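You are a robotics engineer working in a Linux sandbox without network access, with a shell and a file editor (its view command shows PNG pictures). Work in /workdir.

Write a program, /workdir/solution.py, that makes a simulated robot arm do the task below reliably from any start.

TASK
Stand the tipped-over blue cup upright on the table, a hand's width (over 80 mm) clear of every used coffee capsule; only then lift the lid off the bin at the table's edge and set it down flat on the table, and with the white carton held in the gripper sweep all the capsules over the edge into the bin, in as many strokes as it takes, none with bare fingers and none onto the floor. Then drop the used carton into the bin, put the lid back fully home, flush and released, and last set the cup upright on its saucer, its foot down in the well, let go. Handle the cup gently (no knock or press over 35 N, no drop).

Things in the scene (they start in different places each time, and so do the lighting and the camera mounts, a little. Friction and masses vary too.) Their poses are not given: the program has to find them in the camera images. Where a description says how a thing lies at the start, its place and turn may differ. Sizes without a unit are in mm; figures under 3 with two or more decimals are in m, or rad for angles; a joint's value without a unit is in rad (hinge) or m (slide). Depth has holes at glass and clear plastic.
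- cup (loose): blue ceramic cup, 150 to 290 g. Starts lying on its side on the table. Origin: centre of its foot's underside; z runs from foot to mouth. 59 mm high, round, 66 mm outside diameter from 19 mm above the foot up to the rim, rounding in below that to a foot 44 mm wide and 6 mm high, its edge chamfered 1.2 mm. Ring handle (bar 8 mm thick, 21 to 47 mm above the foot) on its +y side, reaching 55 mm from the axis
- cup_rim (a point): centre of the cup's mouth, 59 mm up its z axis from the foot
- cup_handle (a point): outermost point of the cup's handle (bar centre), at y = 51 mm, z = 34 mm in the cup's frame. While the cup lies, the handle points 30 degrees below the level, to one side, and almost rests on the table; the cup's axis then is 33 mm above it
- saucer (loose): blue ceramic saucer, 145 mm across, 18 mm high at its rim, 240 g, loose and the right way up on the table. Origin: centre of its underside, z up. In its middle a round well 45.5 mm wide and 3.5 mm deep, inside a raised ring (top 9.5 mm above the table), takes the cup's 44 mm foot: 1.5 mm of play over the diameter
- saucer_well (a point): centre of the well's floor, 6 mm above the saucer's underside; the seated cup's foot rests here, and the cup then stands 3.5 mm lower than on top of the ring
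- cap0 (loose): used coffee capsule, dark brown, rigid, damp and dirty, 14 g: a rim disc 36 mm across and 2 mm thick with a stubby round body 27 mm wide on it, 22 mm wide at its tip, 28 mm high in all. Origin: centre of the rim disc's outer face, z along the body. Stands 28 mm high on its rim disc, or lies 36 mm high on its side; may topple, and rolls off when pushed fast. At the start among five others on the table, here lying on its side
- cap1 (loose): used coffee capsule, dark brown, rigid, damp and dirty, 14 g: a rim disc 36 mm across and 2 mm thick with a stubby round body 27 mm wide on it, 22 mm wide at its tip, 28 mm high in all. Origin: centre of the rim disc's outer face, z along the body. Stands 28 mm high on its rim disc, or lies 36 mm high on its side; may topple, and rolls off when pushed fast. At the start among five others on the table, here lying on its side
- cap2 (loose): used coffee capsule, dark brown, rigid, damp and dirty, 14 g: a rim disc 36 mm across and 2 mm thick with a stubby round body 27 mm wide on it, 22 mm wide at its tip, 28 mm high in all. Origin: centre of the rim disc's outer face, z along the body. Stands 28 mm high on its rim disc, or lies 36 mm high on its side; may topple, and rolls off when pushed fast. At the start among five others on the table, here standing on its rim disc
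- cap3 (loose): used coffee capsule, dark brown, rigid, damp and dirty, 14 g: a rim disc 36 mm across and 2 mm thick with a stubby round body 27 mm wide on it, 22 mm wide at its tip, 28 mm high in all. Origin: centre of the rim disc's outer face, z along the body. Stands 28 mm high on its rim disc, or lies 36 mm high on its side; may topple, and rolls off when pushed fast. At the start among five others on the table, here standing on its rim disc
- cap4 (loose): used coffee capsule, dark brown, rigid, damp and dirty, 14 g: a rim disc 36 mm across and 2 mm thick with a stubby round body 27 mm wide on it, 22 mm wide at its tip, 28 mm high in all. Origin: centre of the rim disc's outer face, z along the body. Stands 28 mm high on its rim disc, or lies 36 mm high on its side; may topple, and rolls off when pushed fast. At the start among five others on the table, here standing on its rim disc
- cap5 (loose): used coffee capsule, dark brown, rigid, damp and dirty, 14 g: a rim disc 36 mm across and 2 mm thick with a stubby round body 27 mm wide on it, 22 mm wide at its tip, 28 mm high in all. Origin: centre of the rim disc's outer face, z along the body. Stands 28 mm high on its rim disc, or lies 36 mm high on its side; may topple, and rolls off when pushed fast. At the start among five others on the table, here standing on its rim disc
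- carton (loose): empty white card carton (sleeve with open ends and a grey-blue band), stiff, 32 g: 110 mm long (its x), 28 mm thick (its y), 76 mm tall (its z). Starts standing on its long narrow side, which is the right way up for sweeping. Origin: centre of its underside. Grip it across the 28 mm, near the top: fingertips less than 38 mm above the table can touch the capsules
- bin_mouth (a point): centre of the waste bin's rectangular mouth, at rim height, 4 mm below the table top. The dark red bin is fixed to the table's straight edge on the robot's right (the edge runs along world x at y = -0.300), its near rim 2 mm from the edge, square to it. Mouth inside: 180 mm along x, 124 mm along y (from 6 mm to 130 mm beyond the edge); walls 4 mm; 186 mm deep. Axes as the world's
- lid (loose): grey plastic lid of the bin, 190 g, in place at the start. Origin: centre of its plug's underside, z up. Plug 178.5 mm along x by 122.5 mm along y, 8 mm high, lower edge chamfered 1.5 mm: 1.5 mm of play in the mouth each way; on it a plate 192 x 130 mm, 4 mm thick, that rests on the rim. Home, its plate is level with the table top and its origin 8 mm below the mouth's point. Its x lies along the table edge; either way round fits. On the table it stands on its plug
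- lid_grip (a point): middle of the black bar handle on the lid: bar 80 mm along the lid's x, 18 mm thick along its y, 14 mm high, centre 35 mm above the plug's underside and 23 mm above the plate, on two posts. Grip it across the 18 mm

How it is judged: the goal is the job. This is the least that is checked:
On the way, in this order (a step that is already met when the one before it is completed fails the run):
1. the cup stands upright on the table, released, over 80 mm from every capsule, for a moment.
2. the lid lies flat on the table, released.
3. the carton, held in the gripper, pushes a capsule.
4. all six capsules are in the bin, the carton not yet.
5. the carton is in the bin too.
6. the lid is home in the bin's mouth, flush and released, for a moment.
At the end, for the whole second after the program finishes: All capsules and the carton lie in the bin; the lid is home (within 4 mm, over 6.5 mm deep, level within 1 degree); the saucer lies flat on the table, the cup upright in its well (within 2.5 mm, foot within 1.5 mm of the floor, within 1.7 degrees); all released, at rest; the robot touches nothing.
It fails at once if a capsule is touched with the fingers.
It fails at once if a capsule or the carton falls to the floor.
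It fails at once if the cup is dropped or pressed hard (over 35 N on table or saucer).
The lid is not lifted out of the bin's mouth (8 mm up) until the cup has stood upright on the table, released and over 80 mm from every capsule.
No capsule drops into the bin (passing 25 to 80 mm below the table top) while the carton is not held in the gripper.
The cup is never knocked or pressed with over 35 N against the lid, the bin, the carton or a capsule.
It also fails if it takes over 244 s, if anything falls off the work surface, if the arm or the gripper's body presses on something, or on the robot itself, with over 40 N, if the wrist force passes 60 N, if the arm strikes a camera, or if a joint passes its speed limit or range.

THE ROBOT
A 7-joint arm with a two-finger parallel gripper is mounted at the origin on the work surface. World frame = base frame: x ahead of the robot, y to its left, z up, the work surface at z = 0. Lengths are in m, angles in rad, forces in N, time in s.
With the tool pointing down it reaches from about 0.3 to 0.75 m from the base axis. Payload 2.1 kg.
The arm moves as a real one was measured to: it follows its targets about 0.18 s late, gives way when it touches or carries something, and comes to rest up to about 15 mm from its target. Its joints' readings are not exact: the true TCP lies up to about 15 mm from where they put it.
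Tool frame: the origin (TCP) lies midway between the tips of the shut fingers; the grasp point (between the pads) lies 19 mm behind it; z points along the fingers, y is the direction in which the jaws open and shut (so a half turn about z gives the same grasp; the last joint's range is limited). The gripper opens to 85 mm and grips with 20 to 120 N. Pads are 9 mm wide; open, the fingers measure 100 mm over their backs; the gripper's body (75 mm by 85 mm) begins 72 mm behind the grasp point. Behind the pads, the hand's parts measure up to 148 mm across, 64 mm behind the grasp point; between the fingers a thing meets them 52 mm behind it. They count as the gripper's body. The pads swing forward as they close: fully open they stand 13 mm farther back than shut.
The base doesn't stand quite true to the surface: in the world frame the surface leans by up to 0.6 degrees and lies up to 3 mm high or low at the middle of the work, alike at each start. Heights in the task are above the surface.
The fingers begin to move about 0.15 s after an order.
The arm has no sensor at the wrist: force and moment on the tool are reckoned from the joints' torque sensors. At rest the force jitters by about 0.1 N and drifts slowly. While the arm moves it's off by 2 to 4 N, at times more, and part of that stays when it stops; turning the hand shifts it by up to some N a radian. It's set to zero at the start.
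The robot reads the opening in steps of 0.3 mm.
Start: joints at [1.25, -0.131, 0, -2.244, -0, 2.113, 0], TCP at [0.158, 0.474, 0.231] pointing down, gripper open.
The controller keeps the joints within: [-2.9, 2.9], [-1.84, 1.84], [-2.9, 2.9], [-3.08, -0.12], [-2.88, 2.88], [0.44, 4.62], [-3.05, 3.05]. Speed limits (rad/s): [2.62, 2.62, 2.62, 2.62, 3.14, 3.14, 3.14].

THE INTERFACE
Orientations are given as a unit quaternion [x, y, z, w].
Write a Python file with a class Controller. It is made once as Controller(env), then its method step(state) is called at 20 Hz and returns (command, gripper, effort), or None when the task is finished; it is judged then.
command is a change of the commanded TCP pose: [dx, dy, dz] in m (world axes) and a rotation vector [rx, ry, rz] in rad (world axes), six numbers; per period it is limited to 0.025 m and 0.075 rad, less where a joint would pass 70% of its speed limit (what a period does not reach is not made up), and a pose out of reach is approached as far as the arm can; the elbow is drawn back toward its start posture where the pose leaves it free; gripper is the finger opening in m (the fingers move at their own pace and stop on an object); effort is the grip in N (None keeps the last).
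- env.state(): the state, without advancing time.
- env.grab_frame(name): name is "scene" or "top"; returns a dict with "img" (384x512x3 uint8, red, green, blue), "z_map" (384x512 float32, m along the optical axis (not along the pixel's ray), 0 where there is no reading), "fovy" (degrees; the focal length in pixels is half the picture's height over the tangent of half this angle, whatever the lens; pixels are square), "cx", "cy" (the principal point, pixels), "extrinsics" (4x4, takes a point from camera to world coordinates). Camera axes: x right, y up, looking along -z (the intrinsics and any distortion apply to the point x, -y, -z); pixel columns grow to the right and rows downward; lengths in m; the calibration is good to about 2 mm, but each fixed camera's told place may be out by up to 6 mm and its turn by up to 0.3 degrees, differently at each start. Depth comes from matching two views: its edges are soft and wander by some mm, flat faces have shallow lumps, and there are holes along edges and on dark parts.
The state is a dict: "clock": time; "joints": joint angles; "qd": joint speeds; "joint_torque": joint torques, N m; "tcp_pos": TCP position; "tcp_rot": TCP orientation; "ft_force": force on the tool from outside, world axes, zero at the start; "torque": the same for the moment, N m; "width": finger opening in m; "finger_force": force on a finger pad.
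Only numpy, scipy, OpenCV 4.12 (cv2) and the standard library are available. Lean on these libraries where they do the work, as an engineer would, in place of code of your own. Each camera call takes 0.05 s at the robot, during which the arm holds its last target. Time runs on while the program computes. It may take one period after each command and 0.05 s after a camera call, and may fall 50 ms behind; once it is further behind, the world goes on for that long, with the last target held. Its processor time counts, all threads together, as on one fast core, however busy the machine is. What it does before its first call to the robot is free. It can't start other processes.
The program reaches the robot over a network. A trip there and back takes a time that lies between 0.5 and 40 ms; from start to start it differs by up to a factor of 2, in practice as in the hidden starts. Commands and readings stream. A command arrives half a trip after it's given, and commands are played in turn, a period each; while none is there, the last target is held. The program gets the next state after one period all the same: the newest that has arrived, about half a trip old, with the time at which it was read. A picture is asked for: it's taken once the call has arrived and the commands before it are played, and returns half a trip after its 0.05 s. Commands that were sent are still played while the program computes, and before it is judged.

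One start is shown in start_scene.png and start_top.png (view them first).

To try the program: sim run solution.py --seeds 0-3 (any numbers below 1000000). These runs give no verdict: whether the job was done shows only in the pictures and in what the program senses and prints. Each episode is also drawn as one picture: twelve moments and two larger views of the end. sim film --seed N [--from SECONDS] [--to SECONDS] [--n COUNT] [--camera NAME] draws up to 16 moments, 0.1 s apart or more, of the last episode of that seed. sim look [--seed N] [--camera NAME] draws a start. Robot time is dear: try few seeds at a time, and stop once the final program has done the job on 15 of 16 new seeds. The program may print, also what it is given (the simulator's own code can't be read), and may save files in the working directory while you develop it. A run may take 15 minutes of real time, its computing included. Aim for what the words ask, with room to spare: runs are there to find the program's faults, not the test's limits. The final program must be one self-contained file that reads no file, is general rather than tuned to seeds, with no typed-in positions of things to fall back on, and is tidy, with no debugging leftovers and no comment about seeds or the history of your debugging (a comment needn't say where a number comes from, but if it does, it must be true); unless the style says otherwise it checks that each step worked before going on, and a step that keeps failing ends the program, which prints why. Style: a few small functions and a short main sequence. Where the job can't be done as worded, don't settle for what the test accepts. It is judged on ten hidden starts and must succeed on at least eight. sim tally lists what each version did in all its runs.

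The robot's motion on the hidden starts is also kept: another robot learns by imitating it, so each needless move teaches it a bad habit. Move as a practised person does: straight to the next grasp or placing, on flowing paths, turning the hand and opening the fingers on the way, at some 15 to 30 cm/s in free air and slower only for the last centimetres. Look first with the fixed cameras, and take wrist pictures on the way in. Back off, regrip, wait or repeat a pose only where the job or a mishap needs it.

View /workdir/start_scene.png

View /workdir/start_top.png

```bash
cd /workdir; ls -la; sim --help; sim run --help; sim film --help; sim look --help; nproc; python3 -V; python3 -c "import matplotlib; print(matplotlib.__version__)"
```

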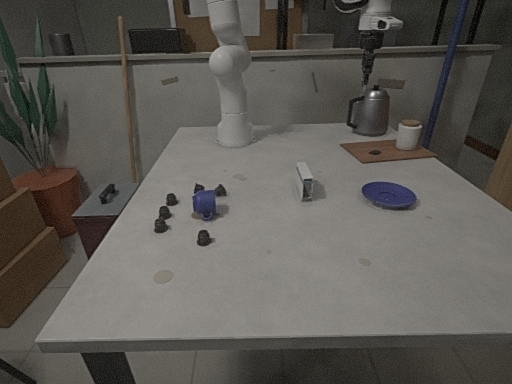

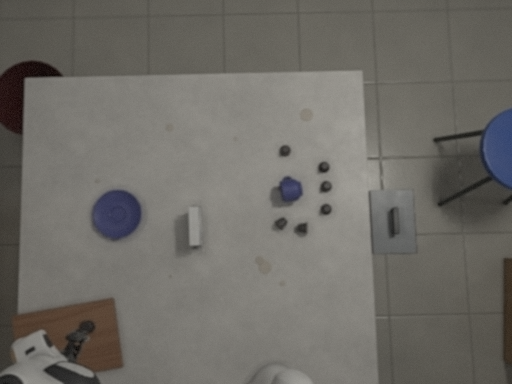

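```text
total 500
drwxr-xr-x  3 agent agent   4096 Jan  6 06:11 .
drwxr-xr-x 23 root  root    4096 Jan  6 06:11 ..
drwxr-xr-x  2 agent agent   4096 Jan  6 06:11 pics
-rw-r--r--  1 agent agent 275692 Jan  1  1970 start_scene.png
-rw-r--r--  1 agent agent 220533 Jan  1  1970 start_top.png
usage: sim [-h] {run,look,film,tally} ...

positional arguments:
  {run,look,film,tally}

options:
  -h, --help            show this help message and exit
usage: sim run [-h] [--seeds SEEDS] [--film] program

positional arguments:
  program

options:
  -h, --help     show this help message and exit
  --seeds SEEDS
  --film
usage: sim film [-h] [--seed SEED] [--from START] [--to STOP] [--n N]
                [--camera CAMERA]

options:
  -h, --help       show this help message and exit
  --seed SEED
  --from START
  --to STOP
  --n N
  --camera CAMERA
usage: sim look [-h] [--seed SEED] [--camera CAMERA]

options:
  -h, --help       show this help message and exit
  --seed SEED
  --camera CAMERA
4
Python 3.13.15
Traceback (most recent call last):
  File "<string>", line 1, in <module>
    import matplotlib; print(matplotlib.__version__)
    ^^^^^^^^^^^^^^^^^
ModuleNotFoundError: No module named 'matplotlib'
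```

```bash
cd /workdir; mkdir -p data; cat > probe.py <<'E'
import numpy as np, pickle, time, os
class Controller:
    def __init__(s, env):
        s.env=env
        d={'state':env.state()}
        for n in ('top','scene'):
            d[n]=[env.grab_frame(n) for _ in range(3)]
        k=len(os.listdir('/workdir/data')) if os.path.exists('/workdir/data') else 0
        pickle.dump(d,open('data/p_%d.pkl'%int(time.time()*1000),'wb'))
        print(d['state'])
        for n in ('top','scene'):
            f=d[n][0]; print({k:v for k,v in f.items() if k not in('img','z_map')})
        print(env.state()['clock'], dir(env))
    def step(s,st): return None
E
sim run probe.py --seeds 0-1; ls data pics
```

```text
seed 0: ran (1.65 s)
  peaks (forces smoothed over 0.04 s; joint_speed as a share of its limit): {'wrist_N': 0.04, 'joint_speed': 0.0}
  printed:
    {'clock': 0.0, 'joints': array([ 1.24997269e+00, -1.28766732e-01,  5.26820748e-05, -2.24373307e+00,
           -9.25629071e-08,  2.11255337e+00,  5.18691275e-05]), 'qd': array([-2.07990201e-03, -1.03110908e-03, -1.93783997e-03,  7.37994966e-05,
            1.02779821e-03,  3.19120964e-03,  3.10906737e-04]), 'joint_torque': array([  0.11617135, -26.68852208,   0.0439208 ,  23.3722864 ,
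             0.68813488,   2.4604931 ,   0.04158857]), 'tcp_pos': array([0.1575755 , 0.47427169, 0.23012383]), 'tcp_rot': array([ 8.10970395e-01,  5.85085944e-01, -9.76385975e-04,  7.08724230e-04]), 'ft_force': array([0., 0., 0.]), 'torque': array([-0.0040308 , -0.00260727, -0.00606297]), 'finger_force': 0.0, 'width': 0.085261}
    {'fovy': 43.07358532079965, 'cx': 255.93895920087905, 'cy': 201.5760785490479, 'extrinsics': array([[-0.00733334,  0.98777128, -0.15573731,  0.34854577],
           [-0.99996244, -0.00652441,  0.0057047 ,  0.03898864],
           [ 0.00461885,  0.1557733 ,  0.98778203,  1.42197802],
           [ 0.        ,  0.        ,  0.        ,  1.        ]])}
    {'fovy': 65.29715285273637, 'cx': 248.20600962968004, 'cy': 189.4440916256206, 'extrinsics': array([[-0.01604671, -0.53670981,  0.8436143 ,  1.25217985],
           [ 0.99986657, -0.01119403,  0.01189717,  0.05517453],
           [ 0.00305812,  0.84369264,  0.53681782,  0.48109183],
           [ 0.        ,  0.        ,  0.        ,  1.        ]])}
    0.35 ['PlanningError', '__class__', '__delattr__', '__dict__', '__dir__', '__doc__', '__eq__', '__format__', '__ge__', '__getattribute__', '__getstate__', '__gt__', '__hash__', '__init__', '__init_subclass__', '__le__', '__lt__', '__module__', '__ne__', '__new__', '__reduce__', '__reduce_ex__', '__repr__', '__setattr__', '__sizeof__', '__str__', '__subclasshook__', '__weakref__', 'grab_frame', 'state']
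seed 1: ran (1.68 s)
  peaks (forces smoothed over 0.04 s; joint_speed as a share of its limit): {'wrist_N': 0.04, 'joint_speed': 0.0}
  printed:
    {'clock': 0.0, 'joints': array([ 1.25000598e+00, -1.28736230e-01,  6.26664793e-06, -2.24376620e+00,
            9.30933904e-06,  2.11264140e+00, -1.39161973e-05]), 'qd': array([-0.00176875, -0.0002409 ,  0.00212172,  0.00191455,  0.00129489,
            0.0015761 ,  0.00092051]), 'joint_torque': array([  0.12230233, -26.64290176,   0.06585215,  23.42659229,
             0.72877289,   2.4780145 ,   0.04087428]), 'tcp_pos': array([0.15758192, 0.47427905, 0.23010108]), 'tcp_rot': array([ 8.10956311e-01,  5.85105491e-01, -9.70617258e-04,  6.95866024e-04]), 'ft_force': array([0., 0., 0.]), 'torque': array([ 0.005983  , -0.01368882,  0.00404998]), 'finger_force': 0.0, 'width': 0.085261}
    {'fovy': 43.07358532079965, 'cx': 255.93895920087905, 'cy': 201.5760785490479, 'extrinsics': array([[-1.99315536e-02,  9.86475128e-01, -1.62694667e-01,
             3.30929460e-01],
           [-9.99800480e-01, -1.98801181e-02,  1.94434646e-03,
             4.96352417e-02],
           [-1.31633977e-03,  1.62700960e-01,  9.86674549e-01,
             1.44290774e+00],
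           [ 0.00000000e+00,  0.00000000e+00,  0.00000000e+00,
             1.00000000e+00]])}
    {'fovy': 65.29715285273637, 'cx': 248.20600962968004, 'cy': 189.4440916256206, 'extrinsics': array([[ 0.02676618, -0.50716441,  0.86143359,  1.25517463],
           [ 0.99962814,  0.00908813, -0.02570952,  0.03362558],
           [ 0.00521014,  0.86180141,  0.50721908,  0.44280823],
           [ 0.        ,  0.        ,  0.        ,  1.        ]])}
    0.375 ['PlanningError', '__class__', '__delattr__', '__dict__', '__dir__', '__doc__', '__eq__', '__format__', '__ge__', '__getattribute__', '__getstate__', '__gt__', '__hash__', '__init__', '__init_subclass__', '__le__', '__lt__', '__module__', '__ne__', '__new__', '__reduce__', '__reduce_ex__', '__repr__', '__setattr__', '__sizeof__', '__str__', '__subclasshook__', '__weakref__', 'grab_frame', 'state']
2 run
data:
p_1799215931053.pkl
p_1799215931206.pkl

pics:
```

```bash
cd /workdir; rm data/*; sim run probe.py --seeds 0-11 | grep seed; ls data pics; i=0; for f in $(ls data/p_*); do mv $f data/s$i.pkl; i=$((i+1)); done
cat > viz.py <<'E'
import pickle,numpy as np,cv2
for n in ('top','scene'):
    ims=[pickle.load(open(f'data/s{i}.pkl','rb'))[n][0]['img'][...,::-1] for i in range(12)]
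    cv2.imwrite(f'm_{n}.png',np.vstack([np.hstack(ims[r*3:r*3+3]) for r in range(4)]))
E
python3 viz.py
```

View /workdir/m_top.png

View /workdir/m_scene.png

```text
seed 0: ran (1.65 s)
seed 1: ran (1.68 s)
seed 2: ran (1.68 s)
seed 3: ran (1.65 s)
seed 4: ran (1.66 s)
seed 5: ran (1.66 s)
seed 6: ran (1.66 s)
seed 7: ran (1.67 s)
seed 8: ran (1.67 s)
seed 9: ran (1.69 s)
seed 10: ran (1.67 s)
seed 11: ran (1.68 s)
data:
p_1799215948588.pkl
p_1799215948884.pkl
p_1799215961670.pkl
p_1799215961735.pkl
p_1799215966869.pkl
p_1799215967085.pkl
p_1799215978062.pkl
p_1799215979174.pkl
p_1799215981546.pkl
p_1799215982453.pkl
p_1799215987497.pkl
p_1799215987973.pkl

pics:
```

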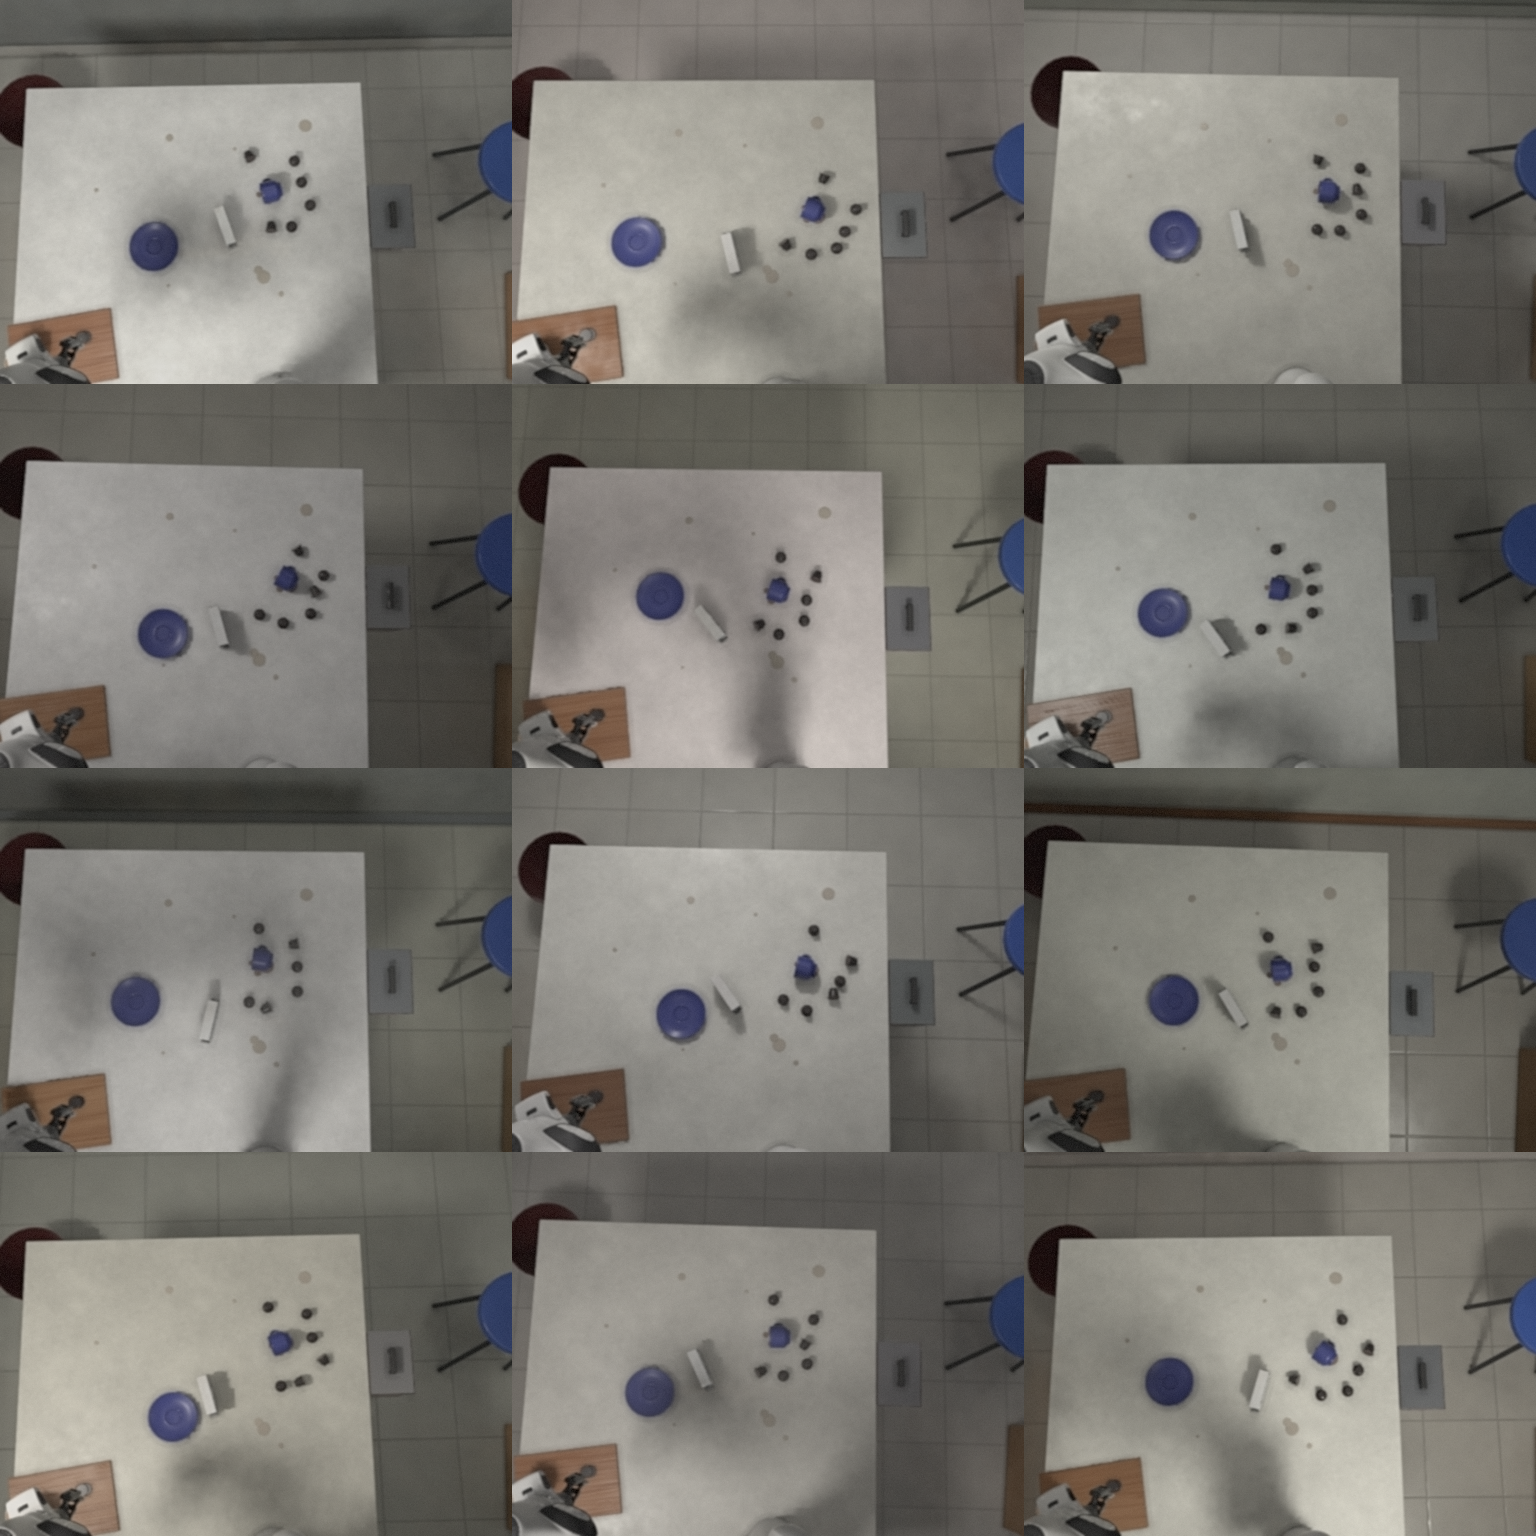

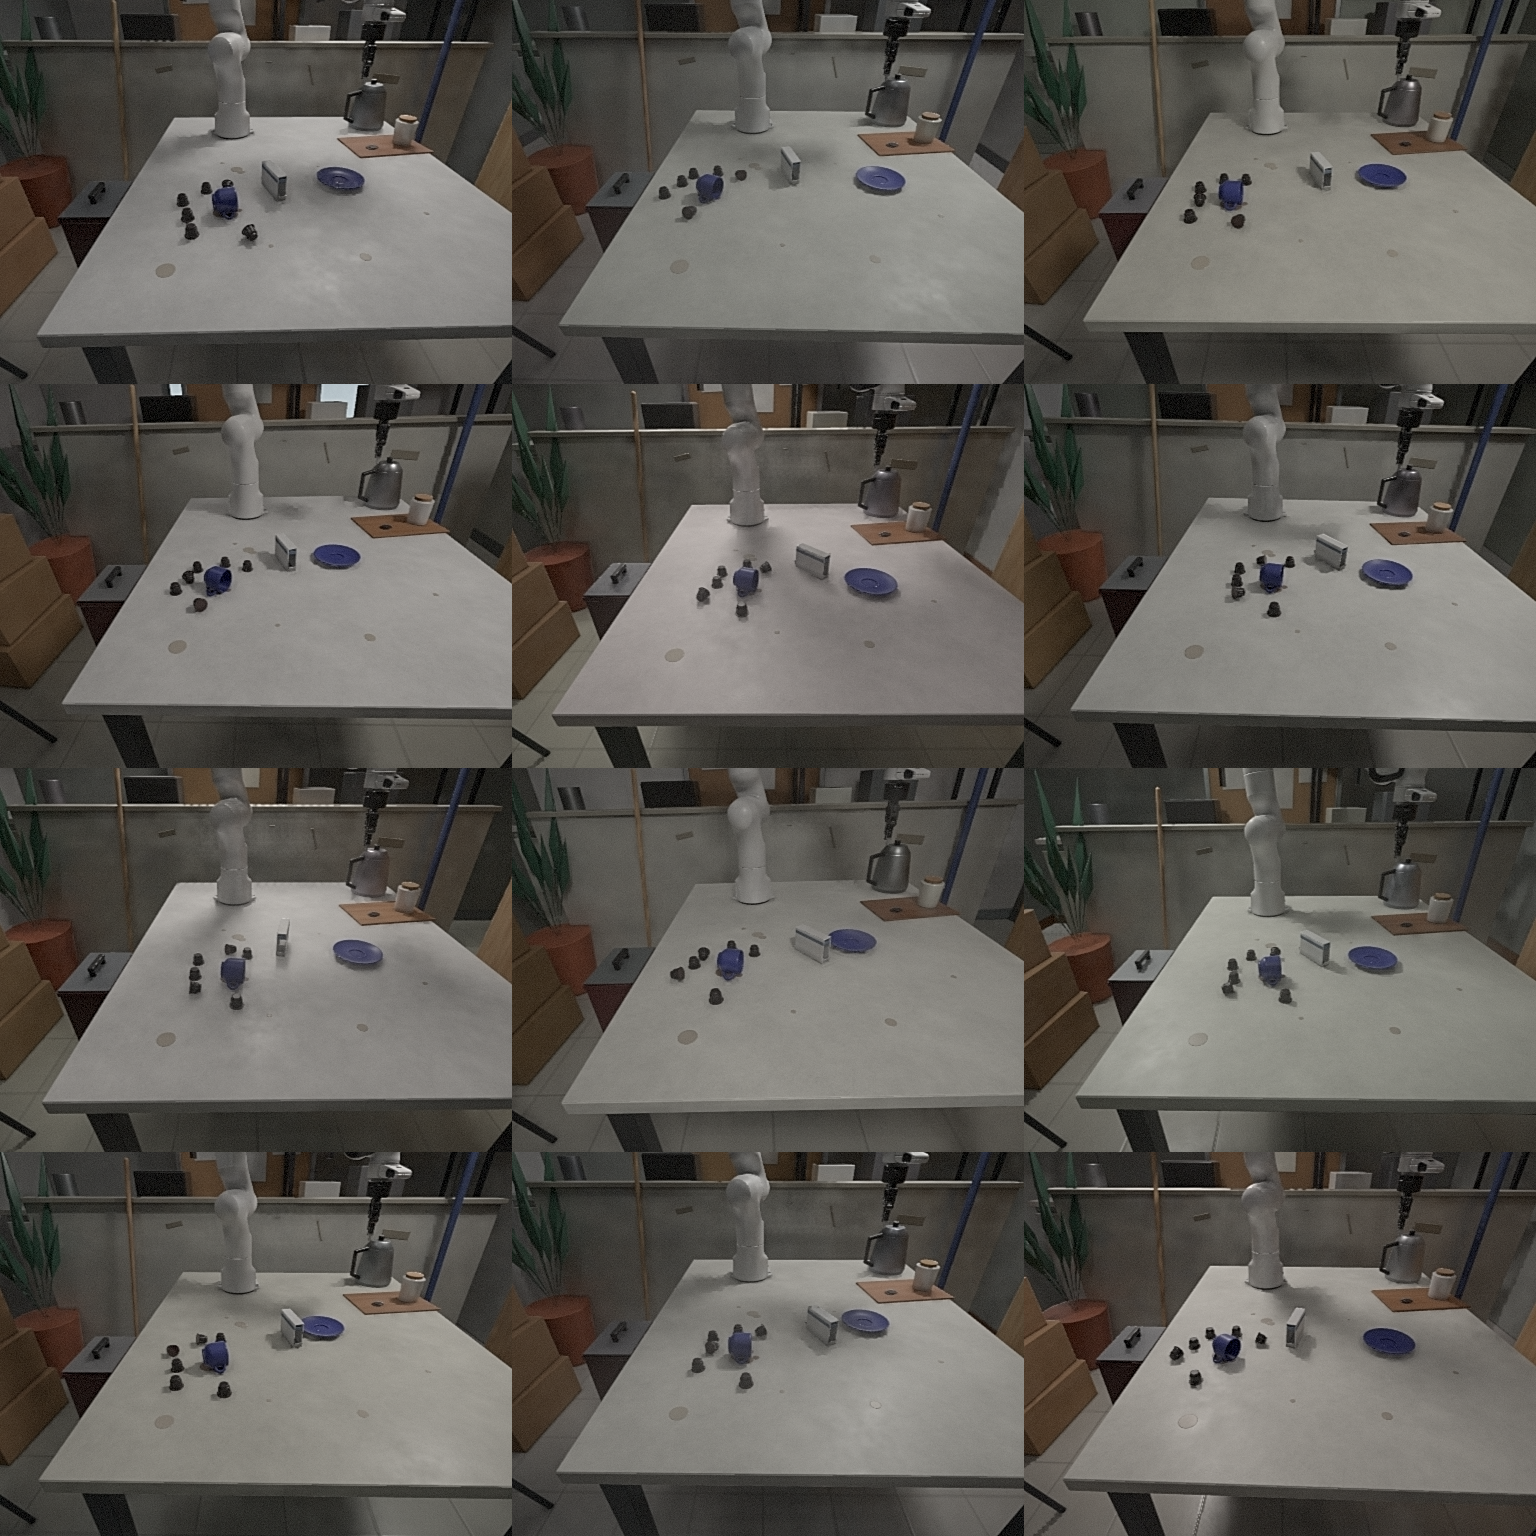

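```bash
cd /workdir; cat > viz2.py <<'E'
import pickle,numpy as np,cv2,sys
def cloud(f):
    z=f['z_map'];h,w=z.shape;fo=h/2/np.tan(np.radians(f['fovy'])/2)
    v,u=np.mgrid[:h,:w]
    P=np.stack([(u-f['cx'])/fo*z,-(v-f['cy'])/fo*z,-z],-1)
    E=f['extrinsics'];return P@E[:3,:3].T+E[:3,3]
if __name__=='__main__':
    d=pickle.load(open(f'data/s{sys.argv[1]}.pkl','rb'))
    rows=[]
    for n,(r0,r1,c0,c1) in (('top',(130,290,110,430)),('scene',(120,280,50,370))):
        f=d[n][0];P=cloud(f)
        hz=cv2.applyColorMap(np.clip((P[...,2]+.02)/.11*255,0,255).astype(np.uint8),cv2.COLORMAP_TURBO);hz[f['z_map']==0]=0
        rows.append(np.hstack([cv2.resize(a[r0:r1,c0:c1],None,fx=3,fy=3,interpolation=cv2.INTER_NEAREST) for a in (f['img'][...,::-1],hz)]))
        m=(f['z_map']>0)&(abs(P[...,2])<.02)&(P[...,0]>.2)&(P[...,0]<.85)&(P[...,1]>-.27)&(P[...,1]<.45)
        Q=P[m]
        for _ in range(3):
            c=np.linalg.lstsq(np.c_[Q[:,:2]-[.5,0],np.ones(len(Q))],Q[:,2],rcond=None)[0];r=Q[:,2]-np.c_[Q[:,:2]-[.5,0],np.ones(len(Q))]@c;Q=Q[abs(r)<2.5*r.std()]
        print(n,c,r.std(), np.std((d[n][0]['z_map']-d[n][1]['z_map'])[m&(d[n][1]['z_map']>0)]))
    cv2.imwrite('v.png',np.vstack(rows))
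E
for i in 1 2 3 4 5 6 0; do python3 viz2.py $i; done
```

View /workdir/v.png

```text
top [ 0.00286195 -0.0016732  -0.0050339 ] 0.0038224712958873654 0.0047532837
scene [ 8.22216329e-04 -2.04343477e-05  2.47042342e-03] 0.0014530137434094115 0.002857408
top [ 0.00462131 -0.00602353  0.00316701] 0.0038775723514348176 0.004841827
scene [ 0.00699308 -0.00513949 -0.00387987] 0.0014275679178436147 0.002808503
top [ 0.00741815 -0.00214975 -0.00073411] 0.0038672673808526395 0.004843665
scene [ 0.00550974  0.00173934 -0.00778794] 0.0014875697698421258 0.0029517228
top [ 0.00348174 -0.0015708  -0.01241284] 0.0036460373888695815 0.004847767
scene [ 0.00286001 -0.00318145 -0.00121003] 0.001437829372396236 0.003010132
top [ 0.00401128 -0.00190795 -0.01179701] 0.003726329840735879 0.00477102
scene [ 0.00256787 -0.00553973 -0.00307286] 0.0014651213928803238 0.0028607873
top [ 0.00473049 -0.00672177  0.00325196] 0.00366717544252632 0.0047776126
scene [ 0.00696908 -0.0035491  -0.00266571] 0.0014330357631251853 0.0028717997
top [ 0.00226688  0.00348234 -0.00482115] 0.0038859611566971317 0.0049294773
scene [ 0.00643663 -0.00044572 -0.00901347] 0.0014800048829379155 0.0029211144
```

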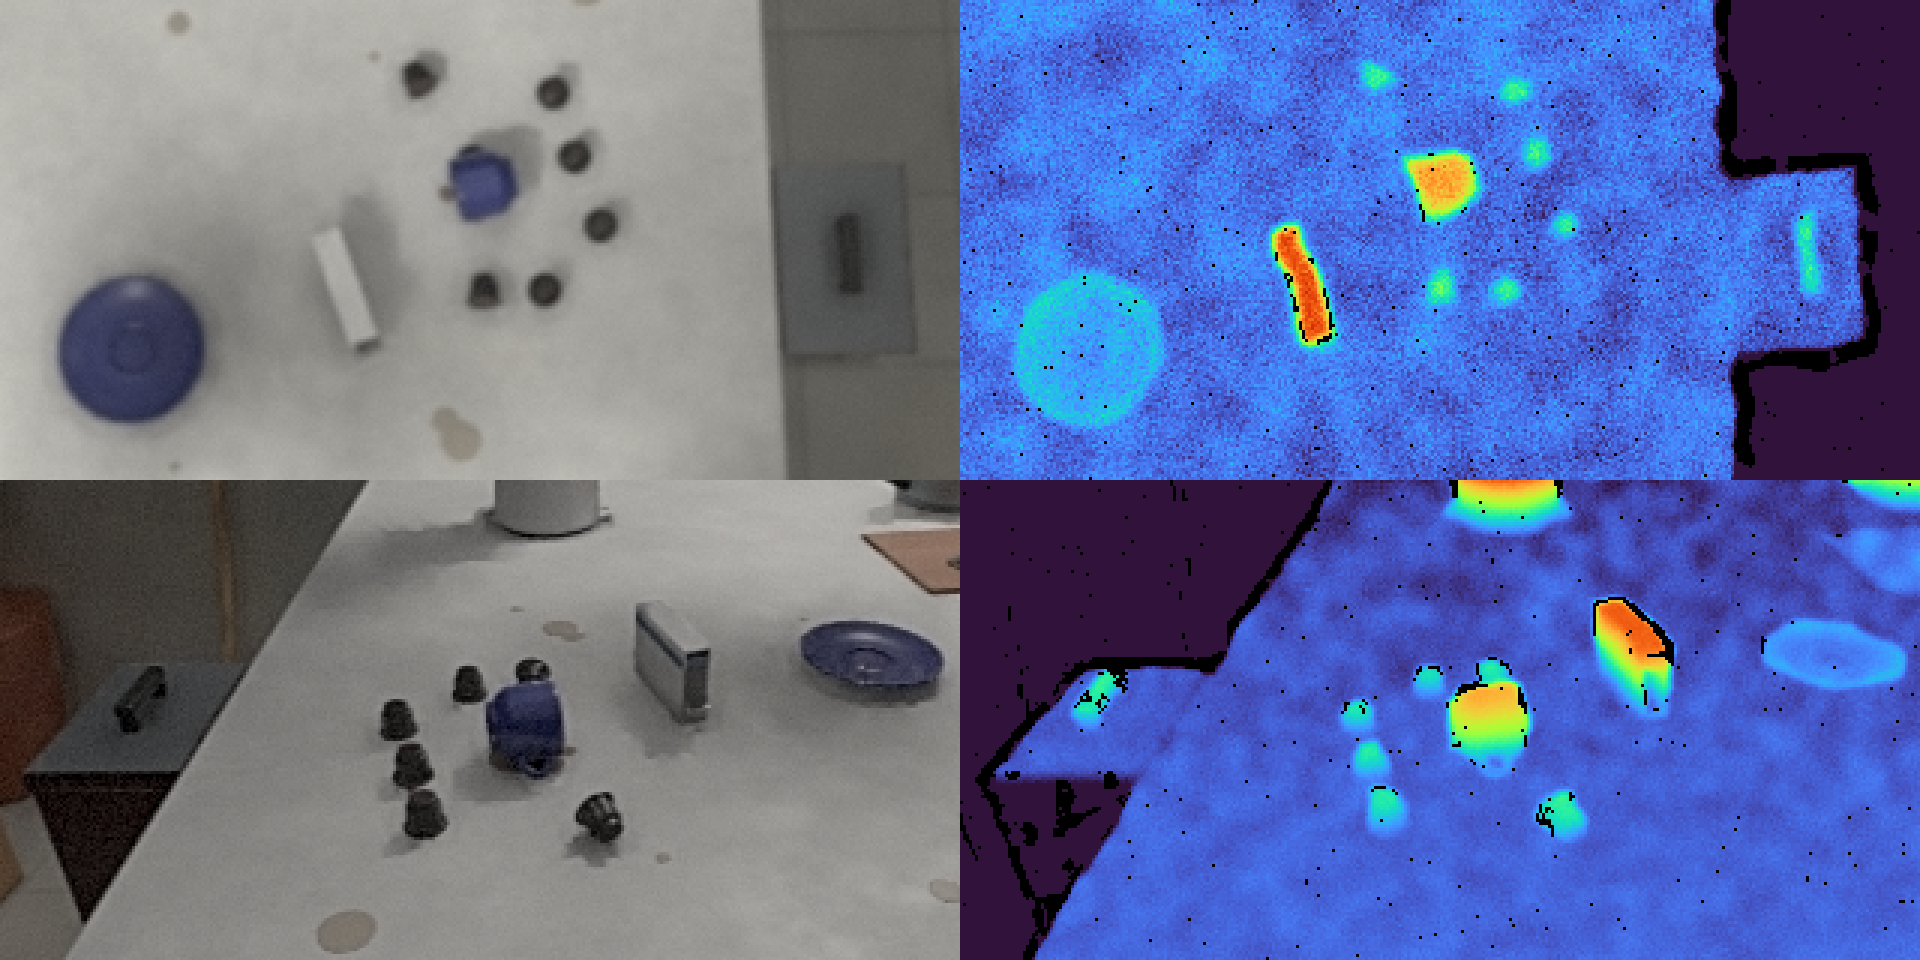

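```bash
cd /workdir; cat > exp1.py <<'E'
import numpy as np, pickle, time
from scipy.spatial.transform import Rotation as R
def ori(yaw,tilt=0):
    return R.from_euler('z',yaw)*R.from_euler('x',np.pi)*R.from_euler('y',tilt)
class Controller:
    def __init__(s, env):
        s.env=env; st=env.state(); s.p=st['tcp_pos'].copy(); s.r=R.from_quat(st['tcp_rot']); s.log=[]; s.pics=[]; s.w=.085
        s.g=s.main(); s.st=st
    def pic(s):
        s.pics.append(dict(top=s.env.grab_frame('top'),scene=s.env.grab_frame('scene'),state=s.env.state()))
    def move(s,p,r,T,hold=1.):
        p0,r0=s.p.copy(),s.r; n=int(T*20); rv=(r*r0.inv()).as_rotvec()
        for i in range(1,n+1+int(hold*20)):
            u=min(1,i/n); u=u**3*(10-15*u+6*u*u)
            yield p0+(np.array(p)-p0)*u, R.from_rotvec(rv*u)*r0
    def main(s):
        s.pic()
        h=np.pi/2
        for p,r,T in [((.57,-.05,.13),ori(h,-.78),3.5),((.57,-.08,.11),ori(h,-.78),1),((.62,.15,.12),ori(h,.78),3),((.62,.15,.06),ori(h,.78),1),((.62,.15,.13),ori(0),2.5),((.48,-.36,.09),ori(0),3),((.35,0,.12),ori(0),2.5),((.62,.15,.13),ori(0),2.5),((.62,.15,.04),ori(0),1.5)]:
            yield from s.move(p,r,T); s.pic()
        for d in [(.003,0,0),(.006,0,0),(.012,0,0),(.006,0,0),(0,0,0),(0,.003,0),(0,.006,0),(0,.012,0),(0,0,0)]:
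            yield from s.move(np.array((.62,.15,.04))+d,ori(0),.3,.7)
        s.w=0; yield from s.move(s.p,s.r,.3,1.5); s.pic()
        f0=s.st['ft_force'][2]
        while s.st['ft_force'][2]-f0<15 and s.p[2]>-.05: yield s.p-[0,0,.0007],s.r
        yield from s.move(s.p,s.r,.3,.7); s.pic()
        yield from s.move(s.p+[0,0,.1],s.r,1.5,.3)
        pickle.dump((s.log,s.pics),open('data/e1_%d.pkl'%int(time.time()*1000),'wb'))
    def step(s,st):
        s.st=st
        try: p,r=next(s.g)
        except StopIteration: return None
        c=np.r_[p-s.p,(r*s.r.inv()).as_rotvec()]; s.p,s.r=p,r
        s.log.append((st,p,r.as_quat()))
        return c,s.w,30
E
sim run exp1.py --seeds 0-1; ls data pics
```

```text
seed 0: ran (50.7 s)
  peaks (forces smoothed over 0.04 s; joint_speed as a share of its limit): {'wrist_N': 17.39, 'joint_speed': 0.7}
seed 1: ran (50.91 s)
  peaks (forces smoothed over 0.04 s; joint_speed as a share of its limit): {'wrist_N': 18.25, 'joint_speed': 0.7}
seed 0 drawn, picture: /workdir/pics/film_16_0.png
seed 1 drawn, picture: /workdir/pics/film_16_1.png
2 run
data:
e1_1799216374752.pkl
e1_1799216377958.pkl
s0.pkl
s1.pkl
s10.pkl
s11.pkl
s2.pkl
s3.pkl
s4.pkl
s5.pkl
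s6.pkl
s7.pkl
s8.pkl
s9.pkl

pics:
film_16_0.png
film_16_1.png
```

```bash
cd /workdir; cat > an1.py <<'E'
import pickle,numpy as np,glob,cv2
from scipy.spatial.transform import Rotation as R
np.set_printoptions(precision=1,suppress=True,linewidth=200)
def plot(series,fn,W=1800,H=220):
    ims=[]
    for name,t,Y in series:
        im=np.full((H,W,3),255,np.uint8);Y=np.array(Y).reshape(len(t),-1);lo,hi=Y.min(),Y.max()+1e-9
        for s in range(int(t[0])+1,int(t[-1])+1):
            x=int((s-t[0])/(t[-1]-t[0])*W);cv2.line(im,(x,0),(x,H),(230,230,230));
            if s%2==0: cv2.putText(im,str(s),(x,H-2),0,.35,(0,0,0))
        y0=int(H-5-(0-lo)/(hi-lo)*(H-10));cv2.line(im,(0,y0),(W,y0),(160,160,160))
        for k in range(Y.shape[1]):
            cv2.polylines(im,[np.c_[(t-t[0])/(t[-1]-t[0])*W,H-5-(Y[:,k]-lo)/(hi-lo)*(H-10)].astype(np.int32)],False,[(0,0,220),(0,160,0),(220,0,0),(0,0,0)][k%4],1,cv2.LINE_AA)
        cv2.putText(im,f'{name} [{lo:.2f},{hi:.2f}]',(5,15),0,.5,(0,0,0));ims.append(im)
    cv2.imwrite(fn,np.vstack(ims))
if __name__=='__main__':
  S=[]
  for fn in sorted(glob.glob('data/e1_*')):
    log,pics=pickle.load(open(fn,'rb'))
    t=np.array([l[0]['clock'] for l in log]);P=np.array([l[0]['tcp_pos'] for l in log]);C=np.array([l[1] for l in log])
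    F=np.array([l[0]['ft_force'] for l in log]);M=np.array([l[0]['torque'] for l in log])
    er=(R.from_quat([l[0]['tcp_rot'] for l in log])*R.from_quat([l[2] for l in log]).inv()).as_rotvec()
    S+=[('pos err vs 4 steps ago mm',t[4:],(P[4:]-C[:-4])*1e3),('rot err deg',t,np.clip(np.degrees(er),-4,4)),('F',t,F),('M',t,M)]
    for p in pics:
        i=np.searchsorted(t,p['state']['clock'])-1
        print(round(p['state']['clock'],2),C[i]*1e3,(p['state']['tcp_pos']-C[i])*1e3,np.degrees(er[i]),p['state']['ft_force'],p['state']['joints'])
  plot(S,'v.png')
E
python3 an1.py
```

View /workdir/v.png

View /workdir/pics/film_16_0.png

```text
0.12 [157.6 474.3 230.1] [-0.  0.  0.] [ 0. -0. -0.] [ 0.2 -0.  -0.1] [ 1.3 -0.1  0.  -2.2  0.   2.1 -0. ]
4.75 [570. -50. 130.] [-8.8  3.  -3.4] [ 0.6 -0.1 -1. ] [ 0.7  5.2 -0.5] [ 0.5  0.4 -0.3 -2.  -0.7  2.  -0.9]
6.88 [570. -80. 110.] [-2.8  2.9 -1.2] [ 0.1  0.2 -0.9] [-0.1  4.   1.2] [ 0.5  0.4 -0.3 -2.  -0.8  2.1 -0.9]
11.01 [620.  150.  119.9] [-5.7 -0.3 -3.6] [-1.2  0.8 -0.7] [ 1.2  0.  -1.7] [-0.2  0.5  0.2 -1.9  0.8  2.1 -2.1]
13.13 [620. 150.  60.] [-7.4  1.5 -0.1] [-0.2  1.3 -0.2] [ 0.8 -0.9 -0.9] [-0.3  0.6  0.3 -1.9  0.8  2.2 -2.2]
16.77 [620. 150. 130.] [-3.7  2.9 -3. ] [ 0.8 -0.7  1. ] [-4.7 -0.1 -0.5] [ 0.3  0.4 -0.1 -1.9  0.1  2.3  0.2]
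20.89 [ 480. -360.   90.] [-2.5  7.  -1.9] [ 0.3 -0.4 -0.8] [-4.1 -1.1 -0.6] [-0.5  0.3 -0.1 -2.   0.1  2.4 -0.7]
24.52 [350.   0. 120.] [ 5.1 -0.7 -3.9] [ 0.  -0.1  1.1] [-2.7  1.1 -0.1] [-0.2 -0.4  0.2 -2.8  0.1  2.4 -0.1]
28.15 [620. 150. 130.] [-2.9 -0.4 -3. ] [ 0.3 -0.8  1. ] [-2.8  0.6 -0.6] [ 0.1  0.4  0.1 -1.9 -0.   2.3  0.3]
30.78 [620.1 150.   40. ] [-1.9 -1.1 -1.4] [-0.4  0.4  0.8] [-2.9  1.2  0.5] [ 0.2  0.5  0.  -1.9 -0.   2.4  0.3]
41.71 [620.  150.   39.3] [ 1.7  0.6 -2.6] [-0.8  0.2  0.3] [-2.9  1.4  0.1] [ 0.2  0.5  0.  -1.9 -0.   2.4  0.3]
47.79 [620.  150.  -29.3] [-2.1  0.2 29.2] [-0.8  0.2  0.4] [-8.4 -1.2 16.2] [ 0.2  0.6  0.  -1.9 -0.   2.5  0.3]
0.12 [157.6 474.3 230.1] [ 0.  0. -0.] [ 0. -0. -0.] [ 0.2  0.  -0.1] [ 1.2 -0.1  0.  -2.2 -0.   2.1 -0. ]
4.73 [570. -50. 130.] [-8.8  3.1 -3.4] [ 0.6 -0.1 -1. ] [-3.1 -0.9 -3.9] [ 0.5  0.4 -0.3 -2.  -0.7  2.  -0.9]
6.85 [570. -80. 110.] [-2.7  2.9 -1.2] [ 0.1  0.2 -0.9] [-1.9 -0.8 -4.1] [ 0.5  0.4 -0.3 -2.  -0.8  2.1 -0.9]
10.97 [620.  150.  119.9] [-5.8 -0.3 -3.6] [-1.2  0.8 -0.7] [-2.  -1.7  3.7] [-0.2  0.5  0.2 -1.9  0.8  2.1 -2.1]
13.09 [620. 150.  60.] [-7.3  1.5 -0.1] [-0.2  1.3 -0.2] [-1.1 -0.3  2.6] [-0.3  0.6  0.3 -1.9  0.8  2.2 -2.2]
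16.72 [620. 150. 130.] [-3.7  2.9 -3.1] [ 0.8 -0.7  1. ] [ 3.1 -3.2 -0.9] [ 0.3  0.4 -0.1 -1.9  0.1  2.3  0.2]
20.84 [ 480. -360.   90.] [-2.5  7.  -1.9] [ 0.3 -0.4 -0.8] [ 4.3 -3.1  0.3] [-0.5  0.3 -0.1 -2.   0.1  2.4 -0.7]
24.47 [350.   0. 120.] [ 5.  -0.6 -4. ] [ 0.  -0.1  1.1] [ 3.  -4.3 -0.8] [-0.2 -0.4  0.2 -2.8  0.1  2.4 -0.1]
28.09 [620. 150. 130.] [-2.9 -0.3 -3.1] [ 0.3 -0.8  1. ] [ 2.9 -3.7 -1.1] [ 0.1  0.4  0.1 -1.9 -0.   2.3  0.3]
30.71 [620.1 150.   40. ] [-1.9 -1.1 -1.5] [-0.4  0.4  0.8] [ 3.3 -3.5 -1.3] [ 0.2  0.5  0.  -1.9 -0.   2.4  0.3]
41.62 [620.  150.   39.3] [ 1.7  0.7 -2.6] [-0.8  0.2  0.3] [ 3.4 -2.3 -0.4] [ 0.2  0.5  0.  -1.9 -0.   2.4  0.3]
47.59 [620.  150.  -27.9] [-2.1  0.1 27.8] [-0.7  0.2  0.4] [-2.4 -5.1 15.8] [ 0.2  0.6  0.  -1.9 -0.   2.5  0.3]
```

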